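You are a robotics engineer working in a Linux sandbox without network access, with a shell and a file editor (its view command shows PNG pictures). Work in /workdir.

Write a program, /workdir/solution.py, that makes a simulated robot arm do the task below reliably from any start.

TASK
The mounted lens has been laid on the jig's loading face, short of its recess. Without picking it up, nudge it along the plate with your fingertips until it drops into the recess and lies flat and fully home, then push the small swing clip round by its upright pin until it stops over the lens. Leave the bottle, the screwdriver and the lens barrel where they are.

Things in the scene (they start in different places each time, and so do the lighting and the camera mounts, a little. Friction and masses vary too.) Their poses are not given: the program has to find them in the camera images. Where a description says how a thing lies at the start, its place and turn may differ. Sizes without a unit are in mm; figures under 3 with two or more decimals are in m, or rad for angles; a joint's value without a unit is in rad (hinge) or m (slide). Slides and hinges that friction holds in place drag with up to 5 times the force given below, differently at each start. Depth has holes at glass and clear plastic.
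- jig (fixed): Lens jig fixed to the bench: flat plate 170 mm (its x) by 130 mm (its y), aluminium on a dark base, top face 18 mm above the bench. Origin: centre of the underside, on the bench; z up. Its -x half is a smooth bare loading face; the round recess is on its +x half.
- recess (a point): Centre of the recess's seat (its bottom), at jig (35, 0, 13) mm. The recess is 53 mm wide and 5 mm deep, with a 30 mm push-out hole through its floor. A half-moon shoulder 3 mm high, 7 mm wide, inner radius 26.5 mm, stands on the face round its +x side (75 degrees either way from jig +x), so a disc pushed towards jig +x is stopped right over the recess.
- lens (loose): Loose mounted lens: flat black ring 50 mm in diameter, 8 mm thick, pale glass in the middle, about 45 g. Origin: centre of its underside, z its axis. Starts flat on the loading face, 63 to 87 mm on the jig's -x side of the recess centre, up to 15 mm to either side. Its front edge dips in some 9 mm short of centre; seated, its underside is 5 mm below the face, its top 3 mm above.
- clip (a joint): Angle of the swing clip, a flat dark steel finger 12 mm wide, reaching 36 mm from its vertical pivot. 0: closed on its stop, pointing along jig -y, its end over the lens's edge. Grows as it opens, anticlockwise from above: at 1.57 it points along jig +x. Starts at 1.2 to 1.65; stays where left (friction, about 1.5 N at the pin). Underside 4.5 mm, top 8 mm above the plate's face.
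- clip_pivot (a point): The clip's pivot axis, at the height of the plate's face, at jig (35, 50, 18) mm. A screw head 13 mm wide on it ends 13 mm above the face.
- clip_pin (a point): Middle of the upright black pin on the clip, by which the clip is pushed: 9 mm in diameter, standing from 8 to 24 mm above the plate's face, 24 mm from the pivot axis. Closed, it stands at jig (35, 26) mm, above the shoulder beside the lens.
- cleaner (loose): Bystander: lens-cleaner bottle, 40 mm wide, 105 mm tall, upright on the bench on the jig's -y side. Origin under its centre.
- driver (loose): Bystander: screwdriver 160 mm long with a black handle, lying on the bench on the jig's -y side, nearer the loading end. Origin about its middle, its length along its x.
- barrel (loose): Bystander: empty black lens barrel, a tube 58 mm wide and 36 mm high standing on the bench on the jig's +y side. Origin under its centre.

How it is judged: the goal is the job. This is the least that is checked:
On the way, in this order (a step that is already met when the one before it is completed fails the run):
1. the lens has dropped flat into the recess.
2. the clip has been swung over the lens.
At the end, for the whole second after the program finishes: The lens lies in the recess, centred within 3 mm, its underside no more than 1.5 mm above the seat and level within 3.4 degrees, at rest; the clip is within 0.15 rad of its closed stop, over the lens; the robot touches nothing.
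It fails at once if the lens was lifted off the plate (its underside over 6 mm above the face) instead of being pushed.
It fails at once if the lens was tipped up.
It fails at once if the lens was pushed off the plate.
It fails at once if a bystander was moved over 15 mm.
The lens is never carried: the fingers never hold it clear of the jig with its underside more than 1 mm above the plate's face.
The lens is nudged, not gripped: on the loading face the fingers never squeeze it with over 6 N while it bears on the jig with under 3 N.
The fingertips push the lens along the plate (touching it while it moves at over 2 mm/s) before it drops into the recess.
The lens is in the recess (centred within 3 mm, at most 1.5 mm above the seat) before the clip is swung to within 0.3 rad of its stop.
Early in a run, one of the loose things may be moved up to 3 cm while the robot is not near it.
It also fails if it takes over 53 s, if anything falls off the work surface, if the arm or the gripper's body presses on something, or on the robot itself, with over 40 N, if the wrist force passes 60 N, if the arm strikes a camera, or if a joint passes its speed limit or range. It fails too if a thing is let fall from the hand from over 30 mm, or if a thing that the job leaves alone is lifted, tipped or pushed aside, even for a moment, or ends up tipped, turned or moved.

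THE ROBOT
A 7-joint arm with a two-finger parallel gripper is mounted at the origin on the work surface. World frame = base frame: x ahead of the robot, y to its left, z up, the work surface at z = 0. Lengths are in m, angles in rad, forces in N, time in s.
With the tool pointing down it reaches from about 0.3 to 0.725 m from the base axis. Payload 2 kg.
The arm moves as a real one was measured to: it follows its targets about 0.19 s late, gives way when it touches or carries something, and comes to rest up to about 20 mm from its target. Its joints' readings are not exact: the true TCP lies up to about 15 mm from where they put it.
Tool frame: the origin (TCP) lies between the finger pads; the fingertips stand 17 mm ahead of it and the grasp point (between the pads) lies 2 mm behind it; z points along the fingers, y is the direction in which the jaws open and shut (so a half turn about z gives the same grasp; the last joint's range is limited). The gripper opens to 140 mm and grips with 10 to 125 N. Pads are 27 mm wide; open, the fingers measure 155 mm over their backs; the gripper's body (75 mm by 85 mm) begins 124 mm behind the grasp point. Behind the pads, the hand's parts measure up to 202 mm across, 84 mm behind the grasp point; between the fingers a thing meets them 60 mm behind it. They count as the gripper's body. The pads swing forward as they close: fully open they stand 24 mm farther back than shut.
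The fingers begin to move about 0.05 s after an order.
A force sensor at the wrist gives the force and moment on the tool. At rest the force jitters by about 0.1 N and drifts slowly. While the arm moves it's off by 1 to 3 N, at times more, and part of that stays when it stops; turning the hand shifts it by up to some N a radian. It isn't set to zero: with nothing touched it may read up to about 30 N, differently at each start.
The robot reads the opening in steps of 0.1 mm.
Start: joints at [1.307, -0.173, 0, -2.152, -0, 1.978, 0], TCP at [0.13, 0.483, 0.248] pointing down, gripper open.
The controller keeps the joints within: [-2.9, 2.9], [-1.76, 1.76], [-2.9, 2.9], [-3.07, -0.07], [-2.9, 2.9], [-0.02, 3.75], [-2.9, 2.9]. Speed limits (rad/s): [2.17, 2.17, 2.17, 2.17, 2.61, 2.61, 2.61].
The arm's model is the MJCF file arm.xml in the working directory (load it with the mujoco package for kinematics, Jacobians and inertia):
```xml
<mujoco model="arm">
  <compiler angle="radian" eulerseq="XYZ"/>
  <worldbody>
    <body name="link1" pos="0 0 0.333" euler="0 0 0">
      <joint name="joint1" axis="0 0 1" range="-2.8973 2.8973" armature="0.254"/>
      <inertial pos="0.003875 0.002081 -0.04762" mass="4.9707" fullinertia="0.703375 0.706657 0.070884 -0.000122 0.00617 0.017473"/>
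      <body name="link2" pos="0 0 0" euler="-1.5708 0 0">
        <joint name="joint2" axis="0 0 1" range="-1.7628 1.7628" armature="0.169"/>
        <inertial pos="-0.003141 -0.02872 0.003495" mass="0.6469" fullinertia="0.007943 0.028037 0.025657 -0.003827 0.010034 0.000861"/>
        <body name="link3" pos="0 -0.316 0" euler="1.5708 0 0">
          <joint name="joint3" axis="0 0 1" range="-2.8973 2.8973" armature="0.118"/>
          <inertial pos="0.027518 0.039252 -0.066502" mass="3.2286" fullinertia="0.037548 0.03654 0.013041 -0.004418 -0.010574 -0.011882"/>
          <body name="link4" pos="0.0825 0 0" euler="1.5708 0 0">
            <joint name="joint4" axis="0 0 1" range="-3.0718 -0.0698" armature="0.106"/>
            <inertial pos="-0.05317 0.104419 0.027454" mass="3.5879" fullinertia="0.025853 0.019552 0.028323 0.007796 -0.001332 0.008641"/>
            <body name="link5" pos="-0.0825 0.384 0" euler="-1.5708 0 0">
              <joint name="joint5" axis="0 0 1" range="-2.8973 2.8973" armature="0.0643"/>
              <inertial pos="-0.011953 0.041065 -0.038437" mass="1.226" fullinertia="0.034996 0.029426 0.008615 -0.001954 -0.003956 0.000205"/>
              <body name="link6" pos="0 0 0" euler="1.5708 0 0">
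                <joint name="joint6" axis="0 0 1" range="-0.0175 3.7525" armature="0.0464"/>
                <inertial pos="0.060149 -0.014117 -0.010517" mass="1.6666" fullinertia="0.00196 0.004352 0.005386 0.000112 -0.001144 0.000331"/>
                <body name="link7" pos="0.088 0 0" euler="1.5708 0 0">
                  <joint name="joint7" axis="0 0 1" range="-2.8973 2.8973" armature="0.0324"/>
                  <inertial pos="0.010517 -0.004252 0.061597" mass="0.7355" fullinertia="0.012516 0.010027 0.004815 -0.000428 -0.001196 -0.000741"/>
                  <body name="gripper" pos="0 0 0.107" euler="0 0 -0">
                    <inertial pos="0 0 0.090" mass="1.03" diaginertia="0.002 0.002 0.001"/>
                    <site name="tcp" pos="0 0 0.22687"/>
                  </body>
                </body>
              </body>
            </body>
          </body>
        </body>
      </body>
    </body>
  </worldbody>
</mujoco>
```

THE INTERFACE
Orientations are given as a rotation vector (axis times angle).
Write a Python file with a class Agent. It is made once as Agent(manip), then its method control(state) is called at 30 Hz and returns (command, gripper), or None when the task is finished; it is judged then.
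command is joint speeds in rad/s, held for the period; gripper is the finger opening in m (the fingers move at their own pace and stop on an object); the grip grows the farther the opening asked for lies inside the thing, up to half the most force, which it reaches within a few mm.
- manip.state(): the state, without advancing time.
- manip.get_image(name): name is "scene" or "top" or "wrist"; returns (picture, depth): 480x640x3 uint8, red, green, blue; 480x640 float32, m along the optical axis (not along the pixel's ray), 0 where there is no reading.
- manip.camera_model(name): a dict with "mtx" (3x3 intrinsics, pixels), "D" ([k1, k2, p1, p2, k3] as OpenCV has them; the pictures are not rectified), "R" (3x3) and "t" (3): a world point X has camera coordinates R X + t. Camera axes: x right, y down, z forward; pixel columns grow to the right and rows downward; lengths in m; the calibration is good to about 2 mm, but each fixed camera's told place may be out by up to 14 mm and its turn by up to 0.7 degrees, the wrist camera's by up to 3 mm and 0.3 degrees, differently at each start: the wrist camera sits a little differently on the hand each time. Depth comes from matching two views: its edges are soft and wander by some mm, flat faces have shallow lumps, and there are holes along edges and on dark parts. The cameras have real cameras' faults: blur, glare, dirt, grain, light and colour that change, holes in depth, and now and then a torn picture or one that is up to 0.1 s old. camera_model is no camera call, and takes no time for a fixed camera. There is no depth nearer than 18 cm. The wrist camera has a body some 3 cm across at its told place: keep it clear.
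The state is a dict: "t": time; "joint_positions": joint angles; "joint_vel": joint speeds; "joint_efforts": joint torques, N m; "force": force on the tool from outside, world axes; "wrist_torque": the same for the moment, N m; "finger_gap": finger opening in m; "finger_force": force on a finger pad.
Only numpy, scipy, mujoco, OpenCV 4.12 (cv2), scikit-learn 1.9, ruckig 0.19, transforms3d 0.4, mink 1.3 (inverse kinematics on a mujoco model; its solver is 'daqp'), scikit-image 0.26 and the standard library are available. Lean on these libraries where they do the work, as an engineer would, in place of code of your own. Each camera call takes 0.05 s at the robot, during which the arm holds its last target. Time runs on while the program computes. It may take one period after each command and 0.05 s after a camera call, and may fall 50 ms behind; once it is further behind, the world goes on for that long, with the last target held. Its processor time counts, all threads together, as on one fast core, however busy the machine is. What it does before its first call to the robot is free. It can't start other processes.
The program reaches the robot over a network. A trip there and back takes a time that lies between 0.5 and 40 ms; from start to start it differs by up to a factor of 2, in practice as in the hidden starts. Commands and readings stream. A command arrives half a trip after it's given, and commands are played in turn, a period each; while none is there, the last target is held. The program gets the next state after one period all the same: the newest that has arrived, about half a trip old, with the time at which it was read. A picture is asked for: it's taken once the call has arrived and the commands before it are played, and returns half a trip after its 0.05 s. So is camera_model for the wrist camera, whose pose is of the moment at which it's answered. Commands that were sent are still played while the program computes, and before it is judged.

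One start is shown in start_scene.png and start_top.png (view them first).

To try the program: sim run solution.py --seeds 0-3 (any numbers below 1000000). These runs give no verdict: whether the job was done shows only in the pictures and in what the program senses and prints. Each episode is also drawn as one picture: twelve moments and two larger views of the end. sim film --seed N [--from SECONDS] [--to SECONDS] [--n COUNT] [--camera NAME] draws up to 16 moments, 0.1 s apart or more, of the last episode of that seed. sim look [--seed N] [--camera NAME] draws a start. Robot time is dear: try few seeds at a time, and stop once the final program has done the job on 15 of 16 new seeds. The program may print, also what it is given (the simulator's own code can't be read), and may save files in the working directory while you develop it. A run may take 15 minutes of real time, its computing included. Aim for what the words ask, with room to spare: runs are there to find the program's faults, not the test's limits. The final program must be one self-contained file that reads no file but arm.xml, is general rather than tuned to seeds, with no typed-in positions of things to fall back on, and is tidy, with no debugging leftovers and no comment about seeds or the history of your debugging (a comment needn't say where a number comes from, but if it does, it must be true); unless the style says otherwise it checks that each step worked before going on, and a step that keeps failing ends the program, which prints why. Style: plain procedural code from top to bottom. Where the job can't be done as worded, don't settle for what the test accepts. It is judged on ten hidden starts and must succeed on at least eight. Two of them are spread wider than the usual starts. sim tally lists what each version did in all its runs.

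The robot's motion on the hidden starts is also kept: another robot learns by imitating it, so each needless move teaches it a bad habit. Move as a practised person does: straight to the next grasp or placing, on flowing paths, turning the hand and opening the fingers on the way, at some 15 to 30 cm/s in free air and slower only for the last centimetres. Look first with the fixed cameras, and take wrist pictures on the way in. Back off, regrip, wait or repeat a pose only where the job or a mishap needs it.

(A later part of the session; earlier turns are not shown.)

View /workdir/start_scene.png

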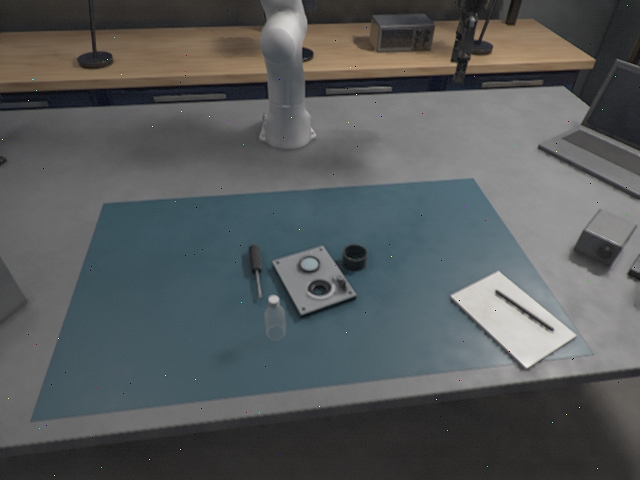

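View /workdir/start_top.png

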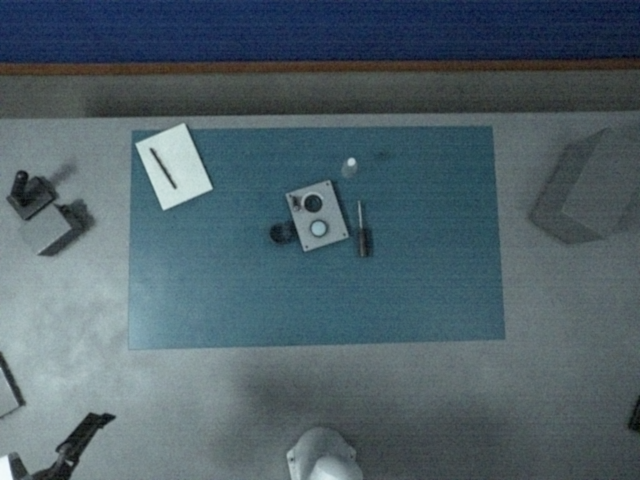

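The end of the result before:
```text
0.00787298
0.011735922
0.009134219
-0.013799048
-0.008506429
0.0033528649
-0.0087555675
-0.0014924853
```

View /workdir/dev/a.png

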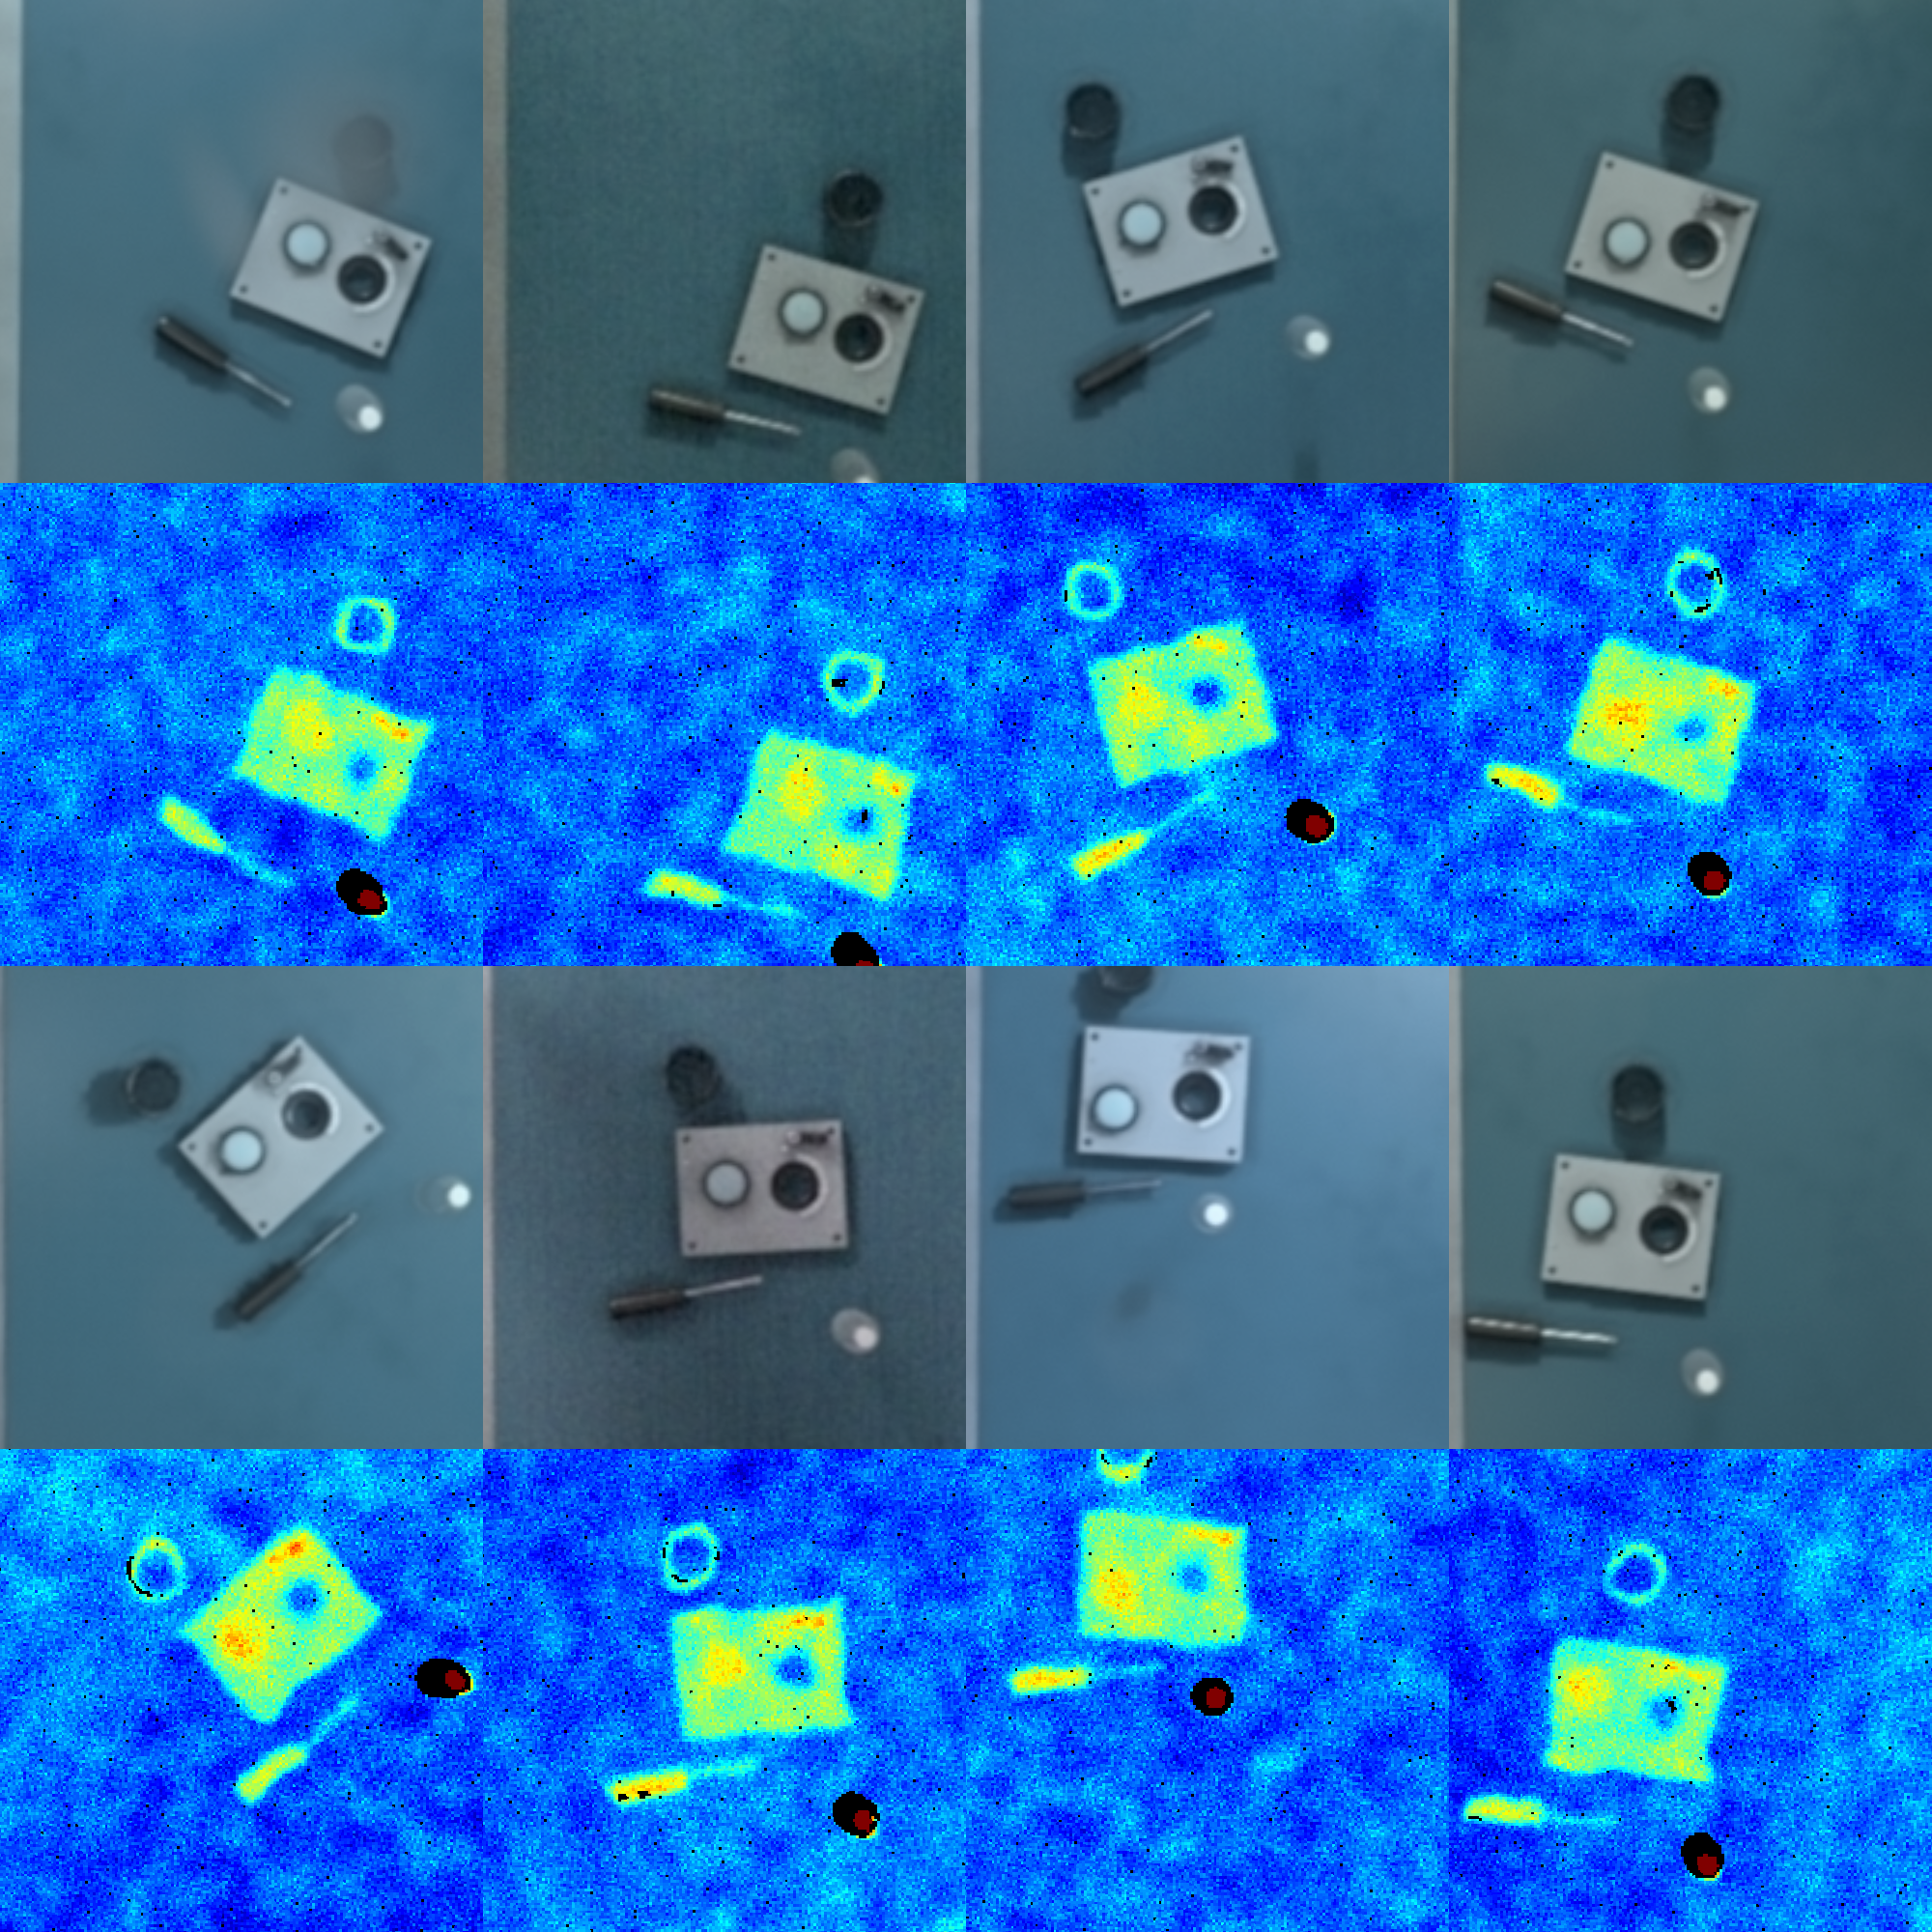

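```bash
cd /workdir; cat > dev/common.py <<'E'
import numpy as np, cv2, mujoco
from scipy.spatial.transform import Rotation
MODEL=mujoco.MjModel.from_xml_path('/workdir/arm.xml');DATA=mujoco.MjData(MODEL)
def fk(q):
    DATA.qpos[:]=q;mujoco.mj_kinematics(MODEL,DATA)
    return DATA.site_xpos[0].copy(),DATA.site_xmat[0].reshape(3,3).copy()
def jac(q):
    fk(q);mujoco.mj_comPos(MODEL,DATA);J=np.zeros((6,7));mujoco.mj_jacSite(MODEL,DATA,J[:3],J[3:],0);return J
def down(y):
    c,s=np.cos(y),np.sin(y);return np.array([[c,s,0],[s,-c,0],[0,0,-1.]])
def ik(p,R,q):
    q=q.copy()
    for _ in range(4):
        p0,R0=fk(q);J=jac(q)
        e=np.r_[p-p0,Rotation.from_matrix(R@R0.T).as_rotvec()]
        q+=np.linalg.solve(np.vstack([J,np.eye(7)[2]]),np.r_[e,-q[2]])
    return q
def project(P,c):
    X=P@c['R'].T+c['t'];x=X[...,0]/X[...,2];y=X[...,1]/X[...,2]
    k1,k2,p1,p2,k3=c['D'];r=x*x+y*y;f=1+r*(k1+r*(k2+r*k3));K=c['mtx']
    return np.stack([K[0,0]*(x*f+2*p1*x*y+p2*(r+2*x*x))+K[0,2],K[1,1]*(y*f+p1*(r+2*y*y)+2*p2*x*y)+K[1,2]],-1)
def coarse(im,dp,c):
    s=.004;xs=np.arange(.15,.9,s);ys=np.arange(-.5,.5,s)
    X,Y=np.meshgrid(xs,ys);P=np.dstack([X,Y,np.full_like(X,.018)])
    uv=project(P,c).astype('f4')
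    g=cv2.remap(np.log(cv2.cvtColor(im,cv2.COLOR_RGB2GRAY).astype('f4')+10),uv,None,cv2.INTER_LINEAR)
    d=cv2.remap(cv2.medianBlur(dp,3),uv,None,cv2.INTER_NEAREST)
    C=-c['R'].T@c['t'];h=C[2]+(.018-C[2])*d/(P@c['R'][2]+c['t'][2])
    h=np.where(d>0,np.clip(h-np.median(h[d>0]),-.02,.035),0).astype('f4')
    u,v=np.meshgrid(*[np.arange(-30,31)*s]*2);best=(-9,)
    for a in np.radians(np.arange(-180,180,5)):
        x=u*np.cos(a)+v*np.sin(a);y=-u*np.sin(a)+v*np.cos(a)
        T=((abs(x)<.085)&(abs(y)<.065)).astype('f4');r=np.hypot(x-.035,y)
        S=cv2.matchTemplate(g,cv2.GaussianBlur(T-1.5*(r<.0255).astype('f4'),(0,0),.8),cv2.TM_CCOEFF_NORMED)+cv2.matchTemplate(h,cv2.GaussianBlur(T-(r<.02).astype('f4'),(0,0),.8),cv2.TM_CCOEFF_NORMED)
        _,m,_,(i,j)=cv2.minMaxLoc(S)
        if m>best[0]:best=(m,xs[i+30],ys[j+30],a)
    return best
E
cat > dev/t.py <<'E'
import sys,pickle,time;sys.path.insert(0,'dev')
from common import *
cv2.setNumThreads(1)
for k in range(8):
    (im,dp),c=pickle.load(open(f'dev/start{k}.pkl','rb'))['top'];t=time.time();print(np.round(coarse(im,dp,c),3),time.time()-t)
E
python dev/t.py
(cat dev/common.py; cat <<'E'
import pickle
class Agent:
    def __init__(s,m): s.m=m;s.g=s.run();s.log=[];s.pics=[];s.started=False
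    def control(s,st):
        s.st=st
        r=next(s.g,None)
        if r is None: pickle.dump((s.log,s.pics),open('/workdir/dev/explore.pkl','wb'))
        return r
    def snap(s):
        t0=s.m.state();im=s.m.get_image('wrist');t1=s.m.state();c=s.m.camera_model('wrist');t2=s.m.state()
        s.pics.append((im,c,t0,t1,t2));print('snap',t0['t'],t1['t'],t2['t'])
    def go(s,p,y,T,wait=0):
        p0,y0=s.p,s.y;n=int(T*30)
        for i in range(1,n+1+int(wait*30)):
            u=min(1,i/n);u=u**3*(10-15*u+6*u*u)
            s.p=p0+(p-p0)*u;s.y=y0+(y-y0)*u
            q=ik(s.p,down(s.y),s.q);v=(q-s.q)*30;s.q=q
            s.log.append((s.st,q));yield v,s.gap
    def run(s):
        s.q=s.st['joint_positions'].copy();s.p,R=fk(s.q);s.y=np.arctan2(R[1,0],R[0,0]);s.gap=.03
        _,x,y,a=coarse(*s.m.get_image('top'),s.m.camera_model('top'))
        J=lambda u,v,z:np.array([x+u*np.cos(a)-v*np.sin(a),y+u*np.sin(a)+v*np.cos(a),.018+.017+z])
        yield from s.go(J(-.085,0,.12),a,2.6,1);s.snap()
        yield from s.go(J(-.085,0,.04),a,1,1);s.snap()
        yield from s.go(J(0,0,.04),a,2.5,.7);s.snap()
        yield from s.go(J(0,0.004,.04),a,.5,.7)
        yield from s.go(J(0,0.004,.044),a,.5,.7)
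        yield from s.go(J(.058,.045,.05),a,1,.7);s.snap()
        yield from s.go(J(.035,.02,.05),a-1.2,2,.7);s.snap()
E
) > dev/explore.py; sim run dev/explore.py --seeds 2
```

```text
[ 1.697  0.622 -0.024 -0.436] 0.09746170043945312
[ 1.725  0.634 -0.092 -0.262] 0.13143467903137207
[1.704 0.502 0.024 0.262] 0.12575101852416992
[ 1.699  0.502  0.008 -0.349] 0.12790465354919434
[1.723 0.57  0.072 0.698] 0.12766766548156738
[1.672 0.566 0.02  0.087] 0.13014721870422363
[ 1.583  0.486  0.12  -0.087] 0.1303093433380127
[ 1.666  0.47  -0.02  -0.087] 0.12497377395629883
seed 2: ran (17.42 s, 0.07 s of it while the program computed)
  peaks (forces smoothed over 0.04 s; joint_speed as a share of its limit): {'wrist_N': 1.14, 'joint_speed': 0.57}
  printed:
    snap 3.725 3.7917 3.8083
    snap 5.8083 5.8667 5.8833
    snap 9.0833 9.15 9.1583
    snap 13.2583 13.325 13.3333
    snap 16.0333 16.1 16.1167
seed 2 drawn, picture: /workdir/pics/film_9_2.png
1 run
```

```bash
cd /workdir; python -c "import matplotlib" ; cat > dev/t.py <<'E'
import sys,pickle,time;sys.path.insert(0,'dev')
from common import *
np.set_printoptions(precision=1,suppress=True,linewidth=200)
log,pics=pickle.load(open('dev/explore.pkl','rb'))
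for i,(st,q) in enumerate(log):
    if i%5: continue
    p,R=fk(st['joint_positions']);pt,_=fk(q);qd=log[max(0,i-7)][1]
    print(f"{st['t']:.2f}",pt*1e3,(p-fk(qd)[0])*1e3,(st['joint_positions']-qd)*1e3,st['force']-log[0][0]['force'],round(st['finger_gap']*1e3,1))
ims=[p[0][0][...,::-1] for p in pics];d=pics[1][0][1]
ims.append(cv2.applyColorMap(np.clip((d-.18)*1500,0,255).astype('u1'),cv2.COLORMAP_JET))
cv2.imwrite('dev/a.png',np.vstack([np.hstack(ims[:3]),np.hstack(ims[3:])]))
E
python dev/t.py
```

View /workdir/dev/a.png

View /workdir/pics/film_9_2.png

```text
0.00 [130.1 481.6 246.9] [-0.  0.  0.] [ 0.   2.4  0.   3.1 -0.  -3.2 -0. ] [0. 0. 0.] 140.0
0.29 [131.8 479.3 246.6] [ 0. -0. -0.] [-0.   2.4 -0.   3.   0.  -3.2 -0. ] [ 0.1  0.2 -0.2] 117.7
0.46 [139.5 469.2 244.9] [-0.5  0.2 -0.4] [ 1.   3.9  0.   3.9  0.  -3.6 -0.6] [-0.2  0.2 -0.2] 76.0
0.62 [156.2 447.4 241.2] [-1.   2.3 -2.3] [ 3.3 16.6 -0.  14.   0.  -7.2 -4.1] [-0.7  1.   0.2] 34.3
0.79 [182.7 412.7 235.4] [-0.2  4.1 -4.1] [  4.2  34.2  -1.3  29.5   0.  -15.9  -6.6] [-0.9  0.6  0.5] 30.0
0.96 [218.6 365.8 227.6] [ 1.8  4.9 -3.6] [  4.8  46.3  -4.8  42.9   0.  -25.4 -10.3] [-0.7  0.9  1.1] 30.0
1.12 [262.1 308.9 218.1] [ 4.  5. -2.] [  5.8  52.   -9.6  50.1   0.  -29.4 -15.1] [-0.5  0.8  0.3] 30.0
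1.29 [310.7 245.4 207.6] [ 5.2  3.8 -0.8] [  7.7  51.2 -14.8  49.5   0.  -28.8 -17.2] [ 0.3 -0.9  0.3] 30.0
1.46 [361.2 179.3 196.5] [4.3 2.4 0. ] [ 11.1  41.6 -17.9  40.6   0.  -24.2  -5.1] [ 0.6  0.6 -1.5] 30.0
1.62 [410.4 114.9 185.8] [1.7 1.  1. ] [ 14.   21.2 -18.2  23.9   0.  -18.1   2.3] [ 0.5 -0.5 -1.2] 30.0
1.79 [455.2  56.4 176.1] [-3.5 -1.4  2.8] [ 14.1 -14.5 -18.2  -4.9   0.  -10.5   2.5] [-0.3 -0.8 -0.6] 30.0
1.96 [492.8   7.3 167.9] [-9.8 -2.8  3.2] [ 13.  -41.4 -18.2 -32.5   0.   -2.8  -6.3] [-1.1 -0.9  0.2] 30.0
2.12 [521.3 -29.9 161.7] [-12.4  -3.    3.5] [ 11.4 -47.4 -18.2 -42.2   0.    1.  -22.5] [-0.4 -0.7 -0.2] 30.0
2.29 [539.9 -54.3 157.6] [-12.8  -2.9   1.9] [ 10.9 -40.2 -18.2 -41.5   0.    2.8 -26.8] [ 0.9 -0.8 -0.6] 30.0
2.46 [549.2 -66.5 155.6] [-11.4  -2.6  -0.5] [ 11.3 -29.  -18.2 -36.4   0.    5.  -26.3] [-0.3 -1.4 -0.5] 30.0
2.62 [551.8 -69.9 155. ] [-8.7 -2.4 -2.5] [ 12.2 -18.4 -18.2 -29.7   0.    8.7 -23.7] [-0.1 -1.2  0. ] 30.0
2.79 [551.9 -70.  155. ] [-5.8 -2.  -3.2] [ 13.6 -10.7 -18.2 -22.5  -0.   10.7 -19.5] [-0.1 -0.5 -0.7] 30.0
2.96 [551.9 -70.  155. ] [-4.  -1.2 -2.8] [ 14.4  -8.  -17.1 -18.3   0.   10.9 -14.8] [-0.8 -0.2 -0.1] 30.0
3.12 [551.9 -70.  155. ] [-3.5 -0.4 -2.4] [ 14.5  -7.9 -15.7 -17.3   0.   10.9 -12.6] [-0.6 -0.2 -0.2] 30.0
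3.29 [551.9 -70.  155. ] [-3.5 -0.4 -2.4] [ 14.4  -7.9 -15.6 -17.3   0.   10.9 -12.4] [-0.5 -0.3 -0.1] 30.0
3.46 [551.9 -70.  155. ] [-3.5 -0.4 -2.4] [ 14.4  -7.9 -15.6 -17.3   0.   10.9 -12.3] [-0.4 -0.5 -0.1] 30.0
3.62 [551.9 -70.  155. ] [-3.5 -0.4 -2.4] [ 14.5  -8.  -15.6 -17.3  -0.   10.9 -12.3] [-0.4 -0.5 -0.1] 30.0
3.88 [551.9 -70.  154.3] [-3.5 -0.4 -2.4] [ 14.4  -8.  -15.6 -17.3  -0.   10.9 -12.3] [-0.5 -0.3 -0.1] 30.0
4.04 [551.9 -70.  145.3] [-3.5 -0.4 -2.4] [ 14.4  -8.  -15.6 -17.3  -0.   10.8 -12.3] [-0.6 -0.4  0.1] 30.0
4.21 [551.9 -70.  124.9] [-4.2 -0.3 -0.1] [ 14.4  -9.2 -15.6 -11.7   0.   -0.2 -12.2] [-0.9  0.   0.8] 30.0
4.38 [551.9 -70.  100.4] [-3.5 -0.4  3.9] [ 14.4  -9.4 -15.6   0.1   0.  -16.1 -12.1] [-1.  -0.2  0.9] 30.0
4.54 [551.9 -70.   81.9] [-3.2 -0.6  3.7] [ 14.5  -6.8 -15.6   3.8   0.  -19.6 -12.1] [-0.9 -0.5  0.2] 30.0
4.71 [551.9 -70.   75.2] [-3.8 -0.7  0.9] [ 14.4  -1.  -15.6   4.6   0.  -19.2 -12.1] [-0.5 -0.8 -0.2] 30.0
4.88 [551.9 -70.   75. ] [-3.9 -0.8 -1.6] [ 14.4   5.2 -15.6   6.8   0.  -18.5 -12.1] [-0.2 -0.5 -0.8] 30.0
5.04 [551.9 -70.   75. ] [-3.3 -0.9 -2.1] [ 14.4   7.  -15.6   7.7   0.  -16.7 -12. ] [-0.7 -0.2 -0.1] 30.0
5.21 [551.9 -70.   75. ] [-3.  -0.9 -2. ] [ 14.5   7.  -15.6   7.7   0.  -15.8 -12. ] [-0.6 -0.4  0.2] 30.0
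5.38 [551.9 -70.   75. ] [-2.9 -0.9 -2. ] [ 14.5   7.  -15.6   7.7   0.  -15.7 -12. ] [-0.4 -0.   0. ] 30.0
5.54 [551.9 -70.   75. ] [-2.9 -0.9 -2. ] [ 14.4   7.  -15.6   7.7   0.  -15.7 -12. ] [-0.7 -0.3 -0. ] 30.0
5.71 [551.9 -70.   75. ] [-2.9 -0.9 -2. ] [ 14.4   7.  -15.6   7.7   0.  -15.7 -12. ] [-0.4 -0.3  0.3] 30.0
5.95 [551.9 -70.   75. ] [-2.9 -0.9 -2. ] [ 14.4   7.  -15.6   7.7   0.  -15.7 -12. ] [-0.7 -0.1  0. ] 30.0
6.12 [552.7 -70.2  75. ] [-2.9 -0.9 -2. ] [ 14.4   7.  -15.6   7.7   0.  -15.7 -12. ] [-0.7 -0.3  0. ] 30.0
6.28 [555.1 -70.9  75. ] [-3.2 -0.8 -2. ] [ 14.5   6.  -15.6   6.3   0.  -15.1 -11.9] [-0.6 -0.2 -0. ] 30.0
6.45 [559.6 -72.1  75. ] [-4.7 -0.4 -1.9] [ 15.    1.5 -15.6  -0.1   0.  -12.5 -11.5] [-0.6 -0.3  0.2] 30.0
6.62 [566.  -73.8  75. ] [-6.8  0.1 -0.9] [ 15.4  -7.7 -15.6 -11.   -0.   -8.2 -10.6] [-0.9 -0.5 -0.2] 30.0
6.78 [574.3 -76.   75. ] [-7.3  0.3  1. ] [ 15.6 -16.9 -15.6 -20.3   0.   -1.5  -9.2] [-0.5 -0.4 -0.2] 30.0
6.95 [583.8 -78.5  75. ] [-6.5  0.3  1.4] [ 15.7 -20.7 -15.6 -26.5   0.    7.8  -7.4] [-0.6 -0.2 -0. ] 30.0
7.12 [594.  -81.3  75. ] [-5.1  0.1  0.8] [ 15.8 -21.2 -15.6 -31.5   0.   19.5  -5.3] [-0.2 -0.1  0.1] 30.0
7.28 [604.1 -84.   75. ] [-3.4 -0.1  0. ] [ 16.  -20.9 -15.6 -35.9   0.   31.8  -3.1] [-0.8 -0.5  0.4] 30.0
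7.45 [613.4 -86.5  75. ] [-3.  -0.1 -0.4] [ 16.  -21.  -15.6 -38.1   0.   35.7  -0.8] [-0.5 -0.5 -0. ] 30.0
7.62 [621.3 -88.6  75. ] [-3.  -0.1 -0.4] [ 16.1 -21.1 -15.6 -38.7   0.   36.3   1.2] [-0.3 -0.6  0.3] 30.0
7.78 [627.4 -90.2  75. ] [-2.8 -0.1 -0.5] [ 16.1 -20.6 -15.6 -38.4   0.   36.2   2.9] [-1.  -0.3 -0.2] 30.0
7.95 [631.4 -91.3  75. ] [-2.4 -0.2 -0.8] [ 16.1 -19.2 -15.6 -37.1  -0.   35.9   4.3] [-0.7 -0.4  0.1] 30.0
8.12 [633.4 -91.8  75. ] [-2.  -0.2 -1.1] [ 16.  -17.3 -15.6 -35.1  -0.   35.4   5.2] [-0.4 -0.1  0.3] 30.0
8.28 [634. -92.  75.] [-1.4 -0.3 -1.4] [ 16.1 -15.3 -15.6 -32.6   0.   34.6   5.7] [-0.5 -0.2 -0.1] 30.0
8.45 [634. -92.  75.] [-0.9 -0.4 -1.5] [ 16.  -13.6 -15.6 -30.2   0.   33.6   5.9] [-0.3 -0.4 -0.1] 30.0
8.62 [634. -92.  75.] [-0.6 -0.4 -1.5] [ 16.  -12.6 -15.6 -28.7   0.   32.9   6. ] [-0.6 -0.4 -0.2] 30.0
8.78 [634. -92.  75.] [-0.6 -0.4 -1.4] [ 16.1 -12.6 -15.6 -28.4   0.   32.6   6. ] [-0.6 -0.2 -0.2] 30.0
8.95 [634. -92.  75.] [-0.6 -0.4 -1.4] [ 16.1 -12.6 -15.6 -28.3   0.   32.5   6. ] [-0.5 -0.3 -0.1] 30.0
9.19 [634.  -91.9  75. ] [-0.6 -0.4 -1.4] [ 16.  -12.6 -15.6 -28.3   0.   32.5   5.9] [-0.4 -0.3  0. ] 30.0
9.36 [634.5 -90.3  75. ] [-0.6 -0.4 -1.4] [ 16.1 -12.6 -15.6 -28.3   0.   32.5   6. ] [-0.4 -0.5 -0.1] 30.0
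9.53 [635.  -88.4  75. ] [-0.7 -0.8 -1.4] [ 14.8 -12.8 -15.  -28.5   0.   32.4   4.6] [-0.7 -0.6 -0.1] 30.0
9.69 [635.  -88.1  75. ] [-0.9 -1.6 -1.3] [ 11.2 -13.2 -12.7 -29.    0.   32.5   1.1] [-0.4 -0.3  0. ] 30.0
9.86 [635.  -88.1  75. ] [-0.8 -1.4 -1.3] [  9.9 -13.1 -11.4 -28.8   0.   32.5  -0.2] [-0.5 -0.2 -0.1] 30.0
10.03 [635.  -88.1  75. ] [-0.8 -1.4 -1.3] [  9.9 -12.9 -11.4 -28.6   0.   32.5  -0.2] [-0.6 -0.   0.1] 30.0
10.19 [635.  -88.1  75. ] [-0.8 -1.4 -1.4] [  9.9 -12.9 -11.4 -28.6   0.   32.5  -0.2] [-0.6 -0.3  0. ] 30.0
10.36 [635.  -88.1  75. ] [-0.8 -1.4 -1.4] [  9.9 -12.9 -11.4 -28.6   0.   32.5  -0.2] [-0.4 -0.4 -0. ] 30.0
10.53 [635.  -88.1  76.3] [-0.8 -1.4 -1.3] [  9.8 -12.9 -11.4 -28.6   0.   32.4  -0.2] [-0.6 -0.2 -0.3] 30.0
10.69 [635.  -88.1  78.5] [-0.7 -1.4 -1.5] [  9.9 -12.2 -11.4 -27.9   0.   32.2  -0.2] [-0.3 -0.2  0.2] 30.0
10.86 [635.  -88.1  79. ] [-0.2 -1.5 -2.6] [  9.9  -9.  -11.4 -25.9   0.   33.1  -0.2] [-0.7 -0.2  0.2] 30.0
11.03 [635.  -88.1  79. ] [ 0.4 -1.6 -2.9] [  9.8  -7.2 -11.3 -24.    0.   33.1  -0.2] [-0.4 -0.3  0.2] 30.0
11.19 [635.  -88.1  79. ] [ 0.4 -1.6 -2.8] [  9.9  -7.2 -11.4 -23.6   0.   32.6  -0.2] [-0.4 -0.5 -0. ] 30.0
11.36 [635.  -88.1  79. ] [ 0.4 -1.6 -2.8] [  9.9  -7.2 -11.3 -23.6   0.   32.5  -0.2] [-0.7 -0.5 -0.1] 30.0
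11.53 [635.  -88.1  79. ] [ 0.4 -1.6 -2.8] [  9.9  -7.2 -11.4 -23.6  -0.   32.5  -0.2] [-0.6 -0.3 -0. ] 30.0
11.69 [637.4 -87.3  79.2] [ 0.4 -1.6 -2.8] [  9.9  -7.2 -11.4 -23.6   0.   32.5  -0.2] [-0.6 -0.6  0.1] 30.0
11.86 [649.  -83.   80.3] [ 0.1 -1.6 -2.3] [  9.4  -8.4 -11.  -24.2  -0.   31.8  -0.7] [-0.7 -0.6 -0.1] 30.0
12.03 [668.4 -75.8  82. ] [-2.3 -2.2 -0.3] [  3.6 -18.4  -6.9 -34.4   0.   32.4  -6.5] [-1.1 -0.4 -0.3] 30.0
12.19 [687.7 -68.7  83.7] [-5.5 -3.3  1.6] [ -4.1 -31.5  -1.7 -50.3  -0.   36.1 -13.7] [-0.6 -0.7  0.3] 30.0
12.36 [699.3 -64.4  84.8] [-7.1 -2.9  1.9] [ -4.8 -38.6  -0.5 -62.    0.   41.  -15. ] [-0.5  0.2  0.2] 30.0
12.53 [701.7 -63.5  85. ] [-6.1 -1.7  0.3] [ -2.7 -35.6  -0.5 -62.    0.   43.6 -14. ] [ 0.3 -0.5 -0. ] 30.0
12.69 [701.7 -63.5  85. ] [-3.3 -1.4 -1.9] [ -1.9 -23.8  -0.5 -48.5   0.   40.8 -13.3] [-0.2 -0.3  0.2] 30.0
12.86 [701.7 -63.5  85. ] [-1.2 -1.6 -2.6] [ -1.9 -15.3  -0.5 -36.2   0.   36.  -13.2] [-0.5 -0.5 -0.1] 30.0
13.03 [701.7 -63.5  85. ] [-0.8 -1.7 -2. ] [ -2.  -14.6  -0.5 -33.3  -0.   33.8 -13.2] [-0.6 -0.3  0.4] 30.0
13.19 [701.7 -63.5  85. ] [-0.6 -1.7 -1.7] [ -2.  -14.6  -0.5 -32.5   0.   33.1 -13.1] [-0.6 -0.3 -0.2] 30.0
13.43 [701.6 -63.6  85. ] [-0.7 -1.7 -1.7] [ -2.  -14.6  -0.5 -32.5   0.   33.  -13.1] [-0.7 -0.4  0. ] 30.0
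13.60 [700.9 -64.   85. ] [-0.7 -1.7 -1.7] [ -1.9 -14.5  -0.5 -32.4   0.   33.  -11.6] [-0.8 -0.5  0.1] 30.0
13.77 [699.2 -65.1  85. ] [-0.3 -1.4 -1.7] [ -1.6 -13.4  -0.5 -30.5   0.   32.2  -8.3] [-0.5 -0.1 -0.4] 30.0
13.93 [696.3 -66.9  85. ] [ 1.  -0.6 -1.7] [ -0.3  -9.4  -0.5 -23.9   0.   29.6  -7.3] [-0.3 -0.2 -0.2] 30.0
14.10 [692.6 -69.3  85. ] [ 3.4  0.8 -1.7] [  2.1  -2.   -0.5 -11.6   0.   24.7  -8.7] [-0.  -0.3  0.1] 30.0
14.27 [688.2 -72.1  85. ] [ 6.   1.4 -2.4] [  3.4   8.5  -0.5   4.1   0.   17.9 -12.4] [-0.9  0.4  0.1] 30.0
14.43 [683.8 -74.9  85. ] [ 7.2  1.  -5. ] [  3.   20.9  -0.5  19.2   0.    9.8 -17.8] [-0.6 -0.5 -0.3] 30.0
14.60 [679.7 -77.5  85. ] [ 7.3  0.6 -7.3] [  2.5  30.8  -0.5  30.7   0.    1.3 -22.9] [-0.8  0.1  0.2] 30.0
14.77 [676.5 -79.5  85. ] [ 6.6  0.6 -7.3] [  2.4  33.3  -0.5  35.7  -0.   -6.6 -26.3] [-0.9  0.2  0.2] 30.0
14.93 [674.3 -80.9  85. ] [ 5.3  0.8 -6.4] [  2.5  31.8  -0.5  36.6   0.  -13.1 -27.6] [-1.1  0.1 -0.3] 30.0
15.10 [673.2 -81.6  85. ] [ 3.9  1.  -5.8] [  2.7  29.9  -0.5  35.7   0.  -17.8 -26.6] [-1.5  0.6  0.3] 30.0
15.27 [673.  -81.7  85. ] [ 2.7  1.2 -5.7] [  2.7  28.4  -0.5  34.3  -0.  -20.4 -23.2] [-0.9  0.1 -0.1] 30.0
15.43 [673.  -81.7  85. ] [ 2.   1.3 -5.7] [  2.8  27.4  -0.5  32.8  -0.  -21.3 -17.6] [-0.7  0.1  0.2] 30.0
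15.60 [673.  -81.7  85. ] [ 1.7  1.3 -5.7] [  2.8  26.9  -0.5  32.   -0.  -21.4 -11.9] [-0.9  0.1  0.1] 30.0
15.77 [673.  -81.7  85. ] [ 1.6  1.4 -5.8] [  2.8  26.9  -0.5  31.8   0.  -21.4 -10.3] [-0.6  0.5  0.2] 30.0
15.93 [673.  -81.7  85. ] [ 1.6  1.4 -5.8] [  2.8  26.9  -0.5  31.8   0.  -21.4 -10. ] [-0.7  0.3  0.3] 30.0
Traceback (most recent call last):
  File "<string>", line 1, in <module>
    import matplotlib
ModuleNotFoundError: No module named 'matplotlib'
```

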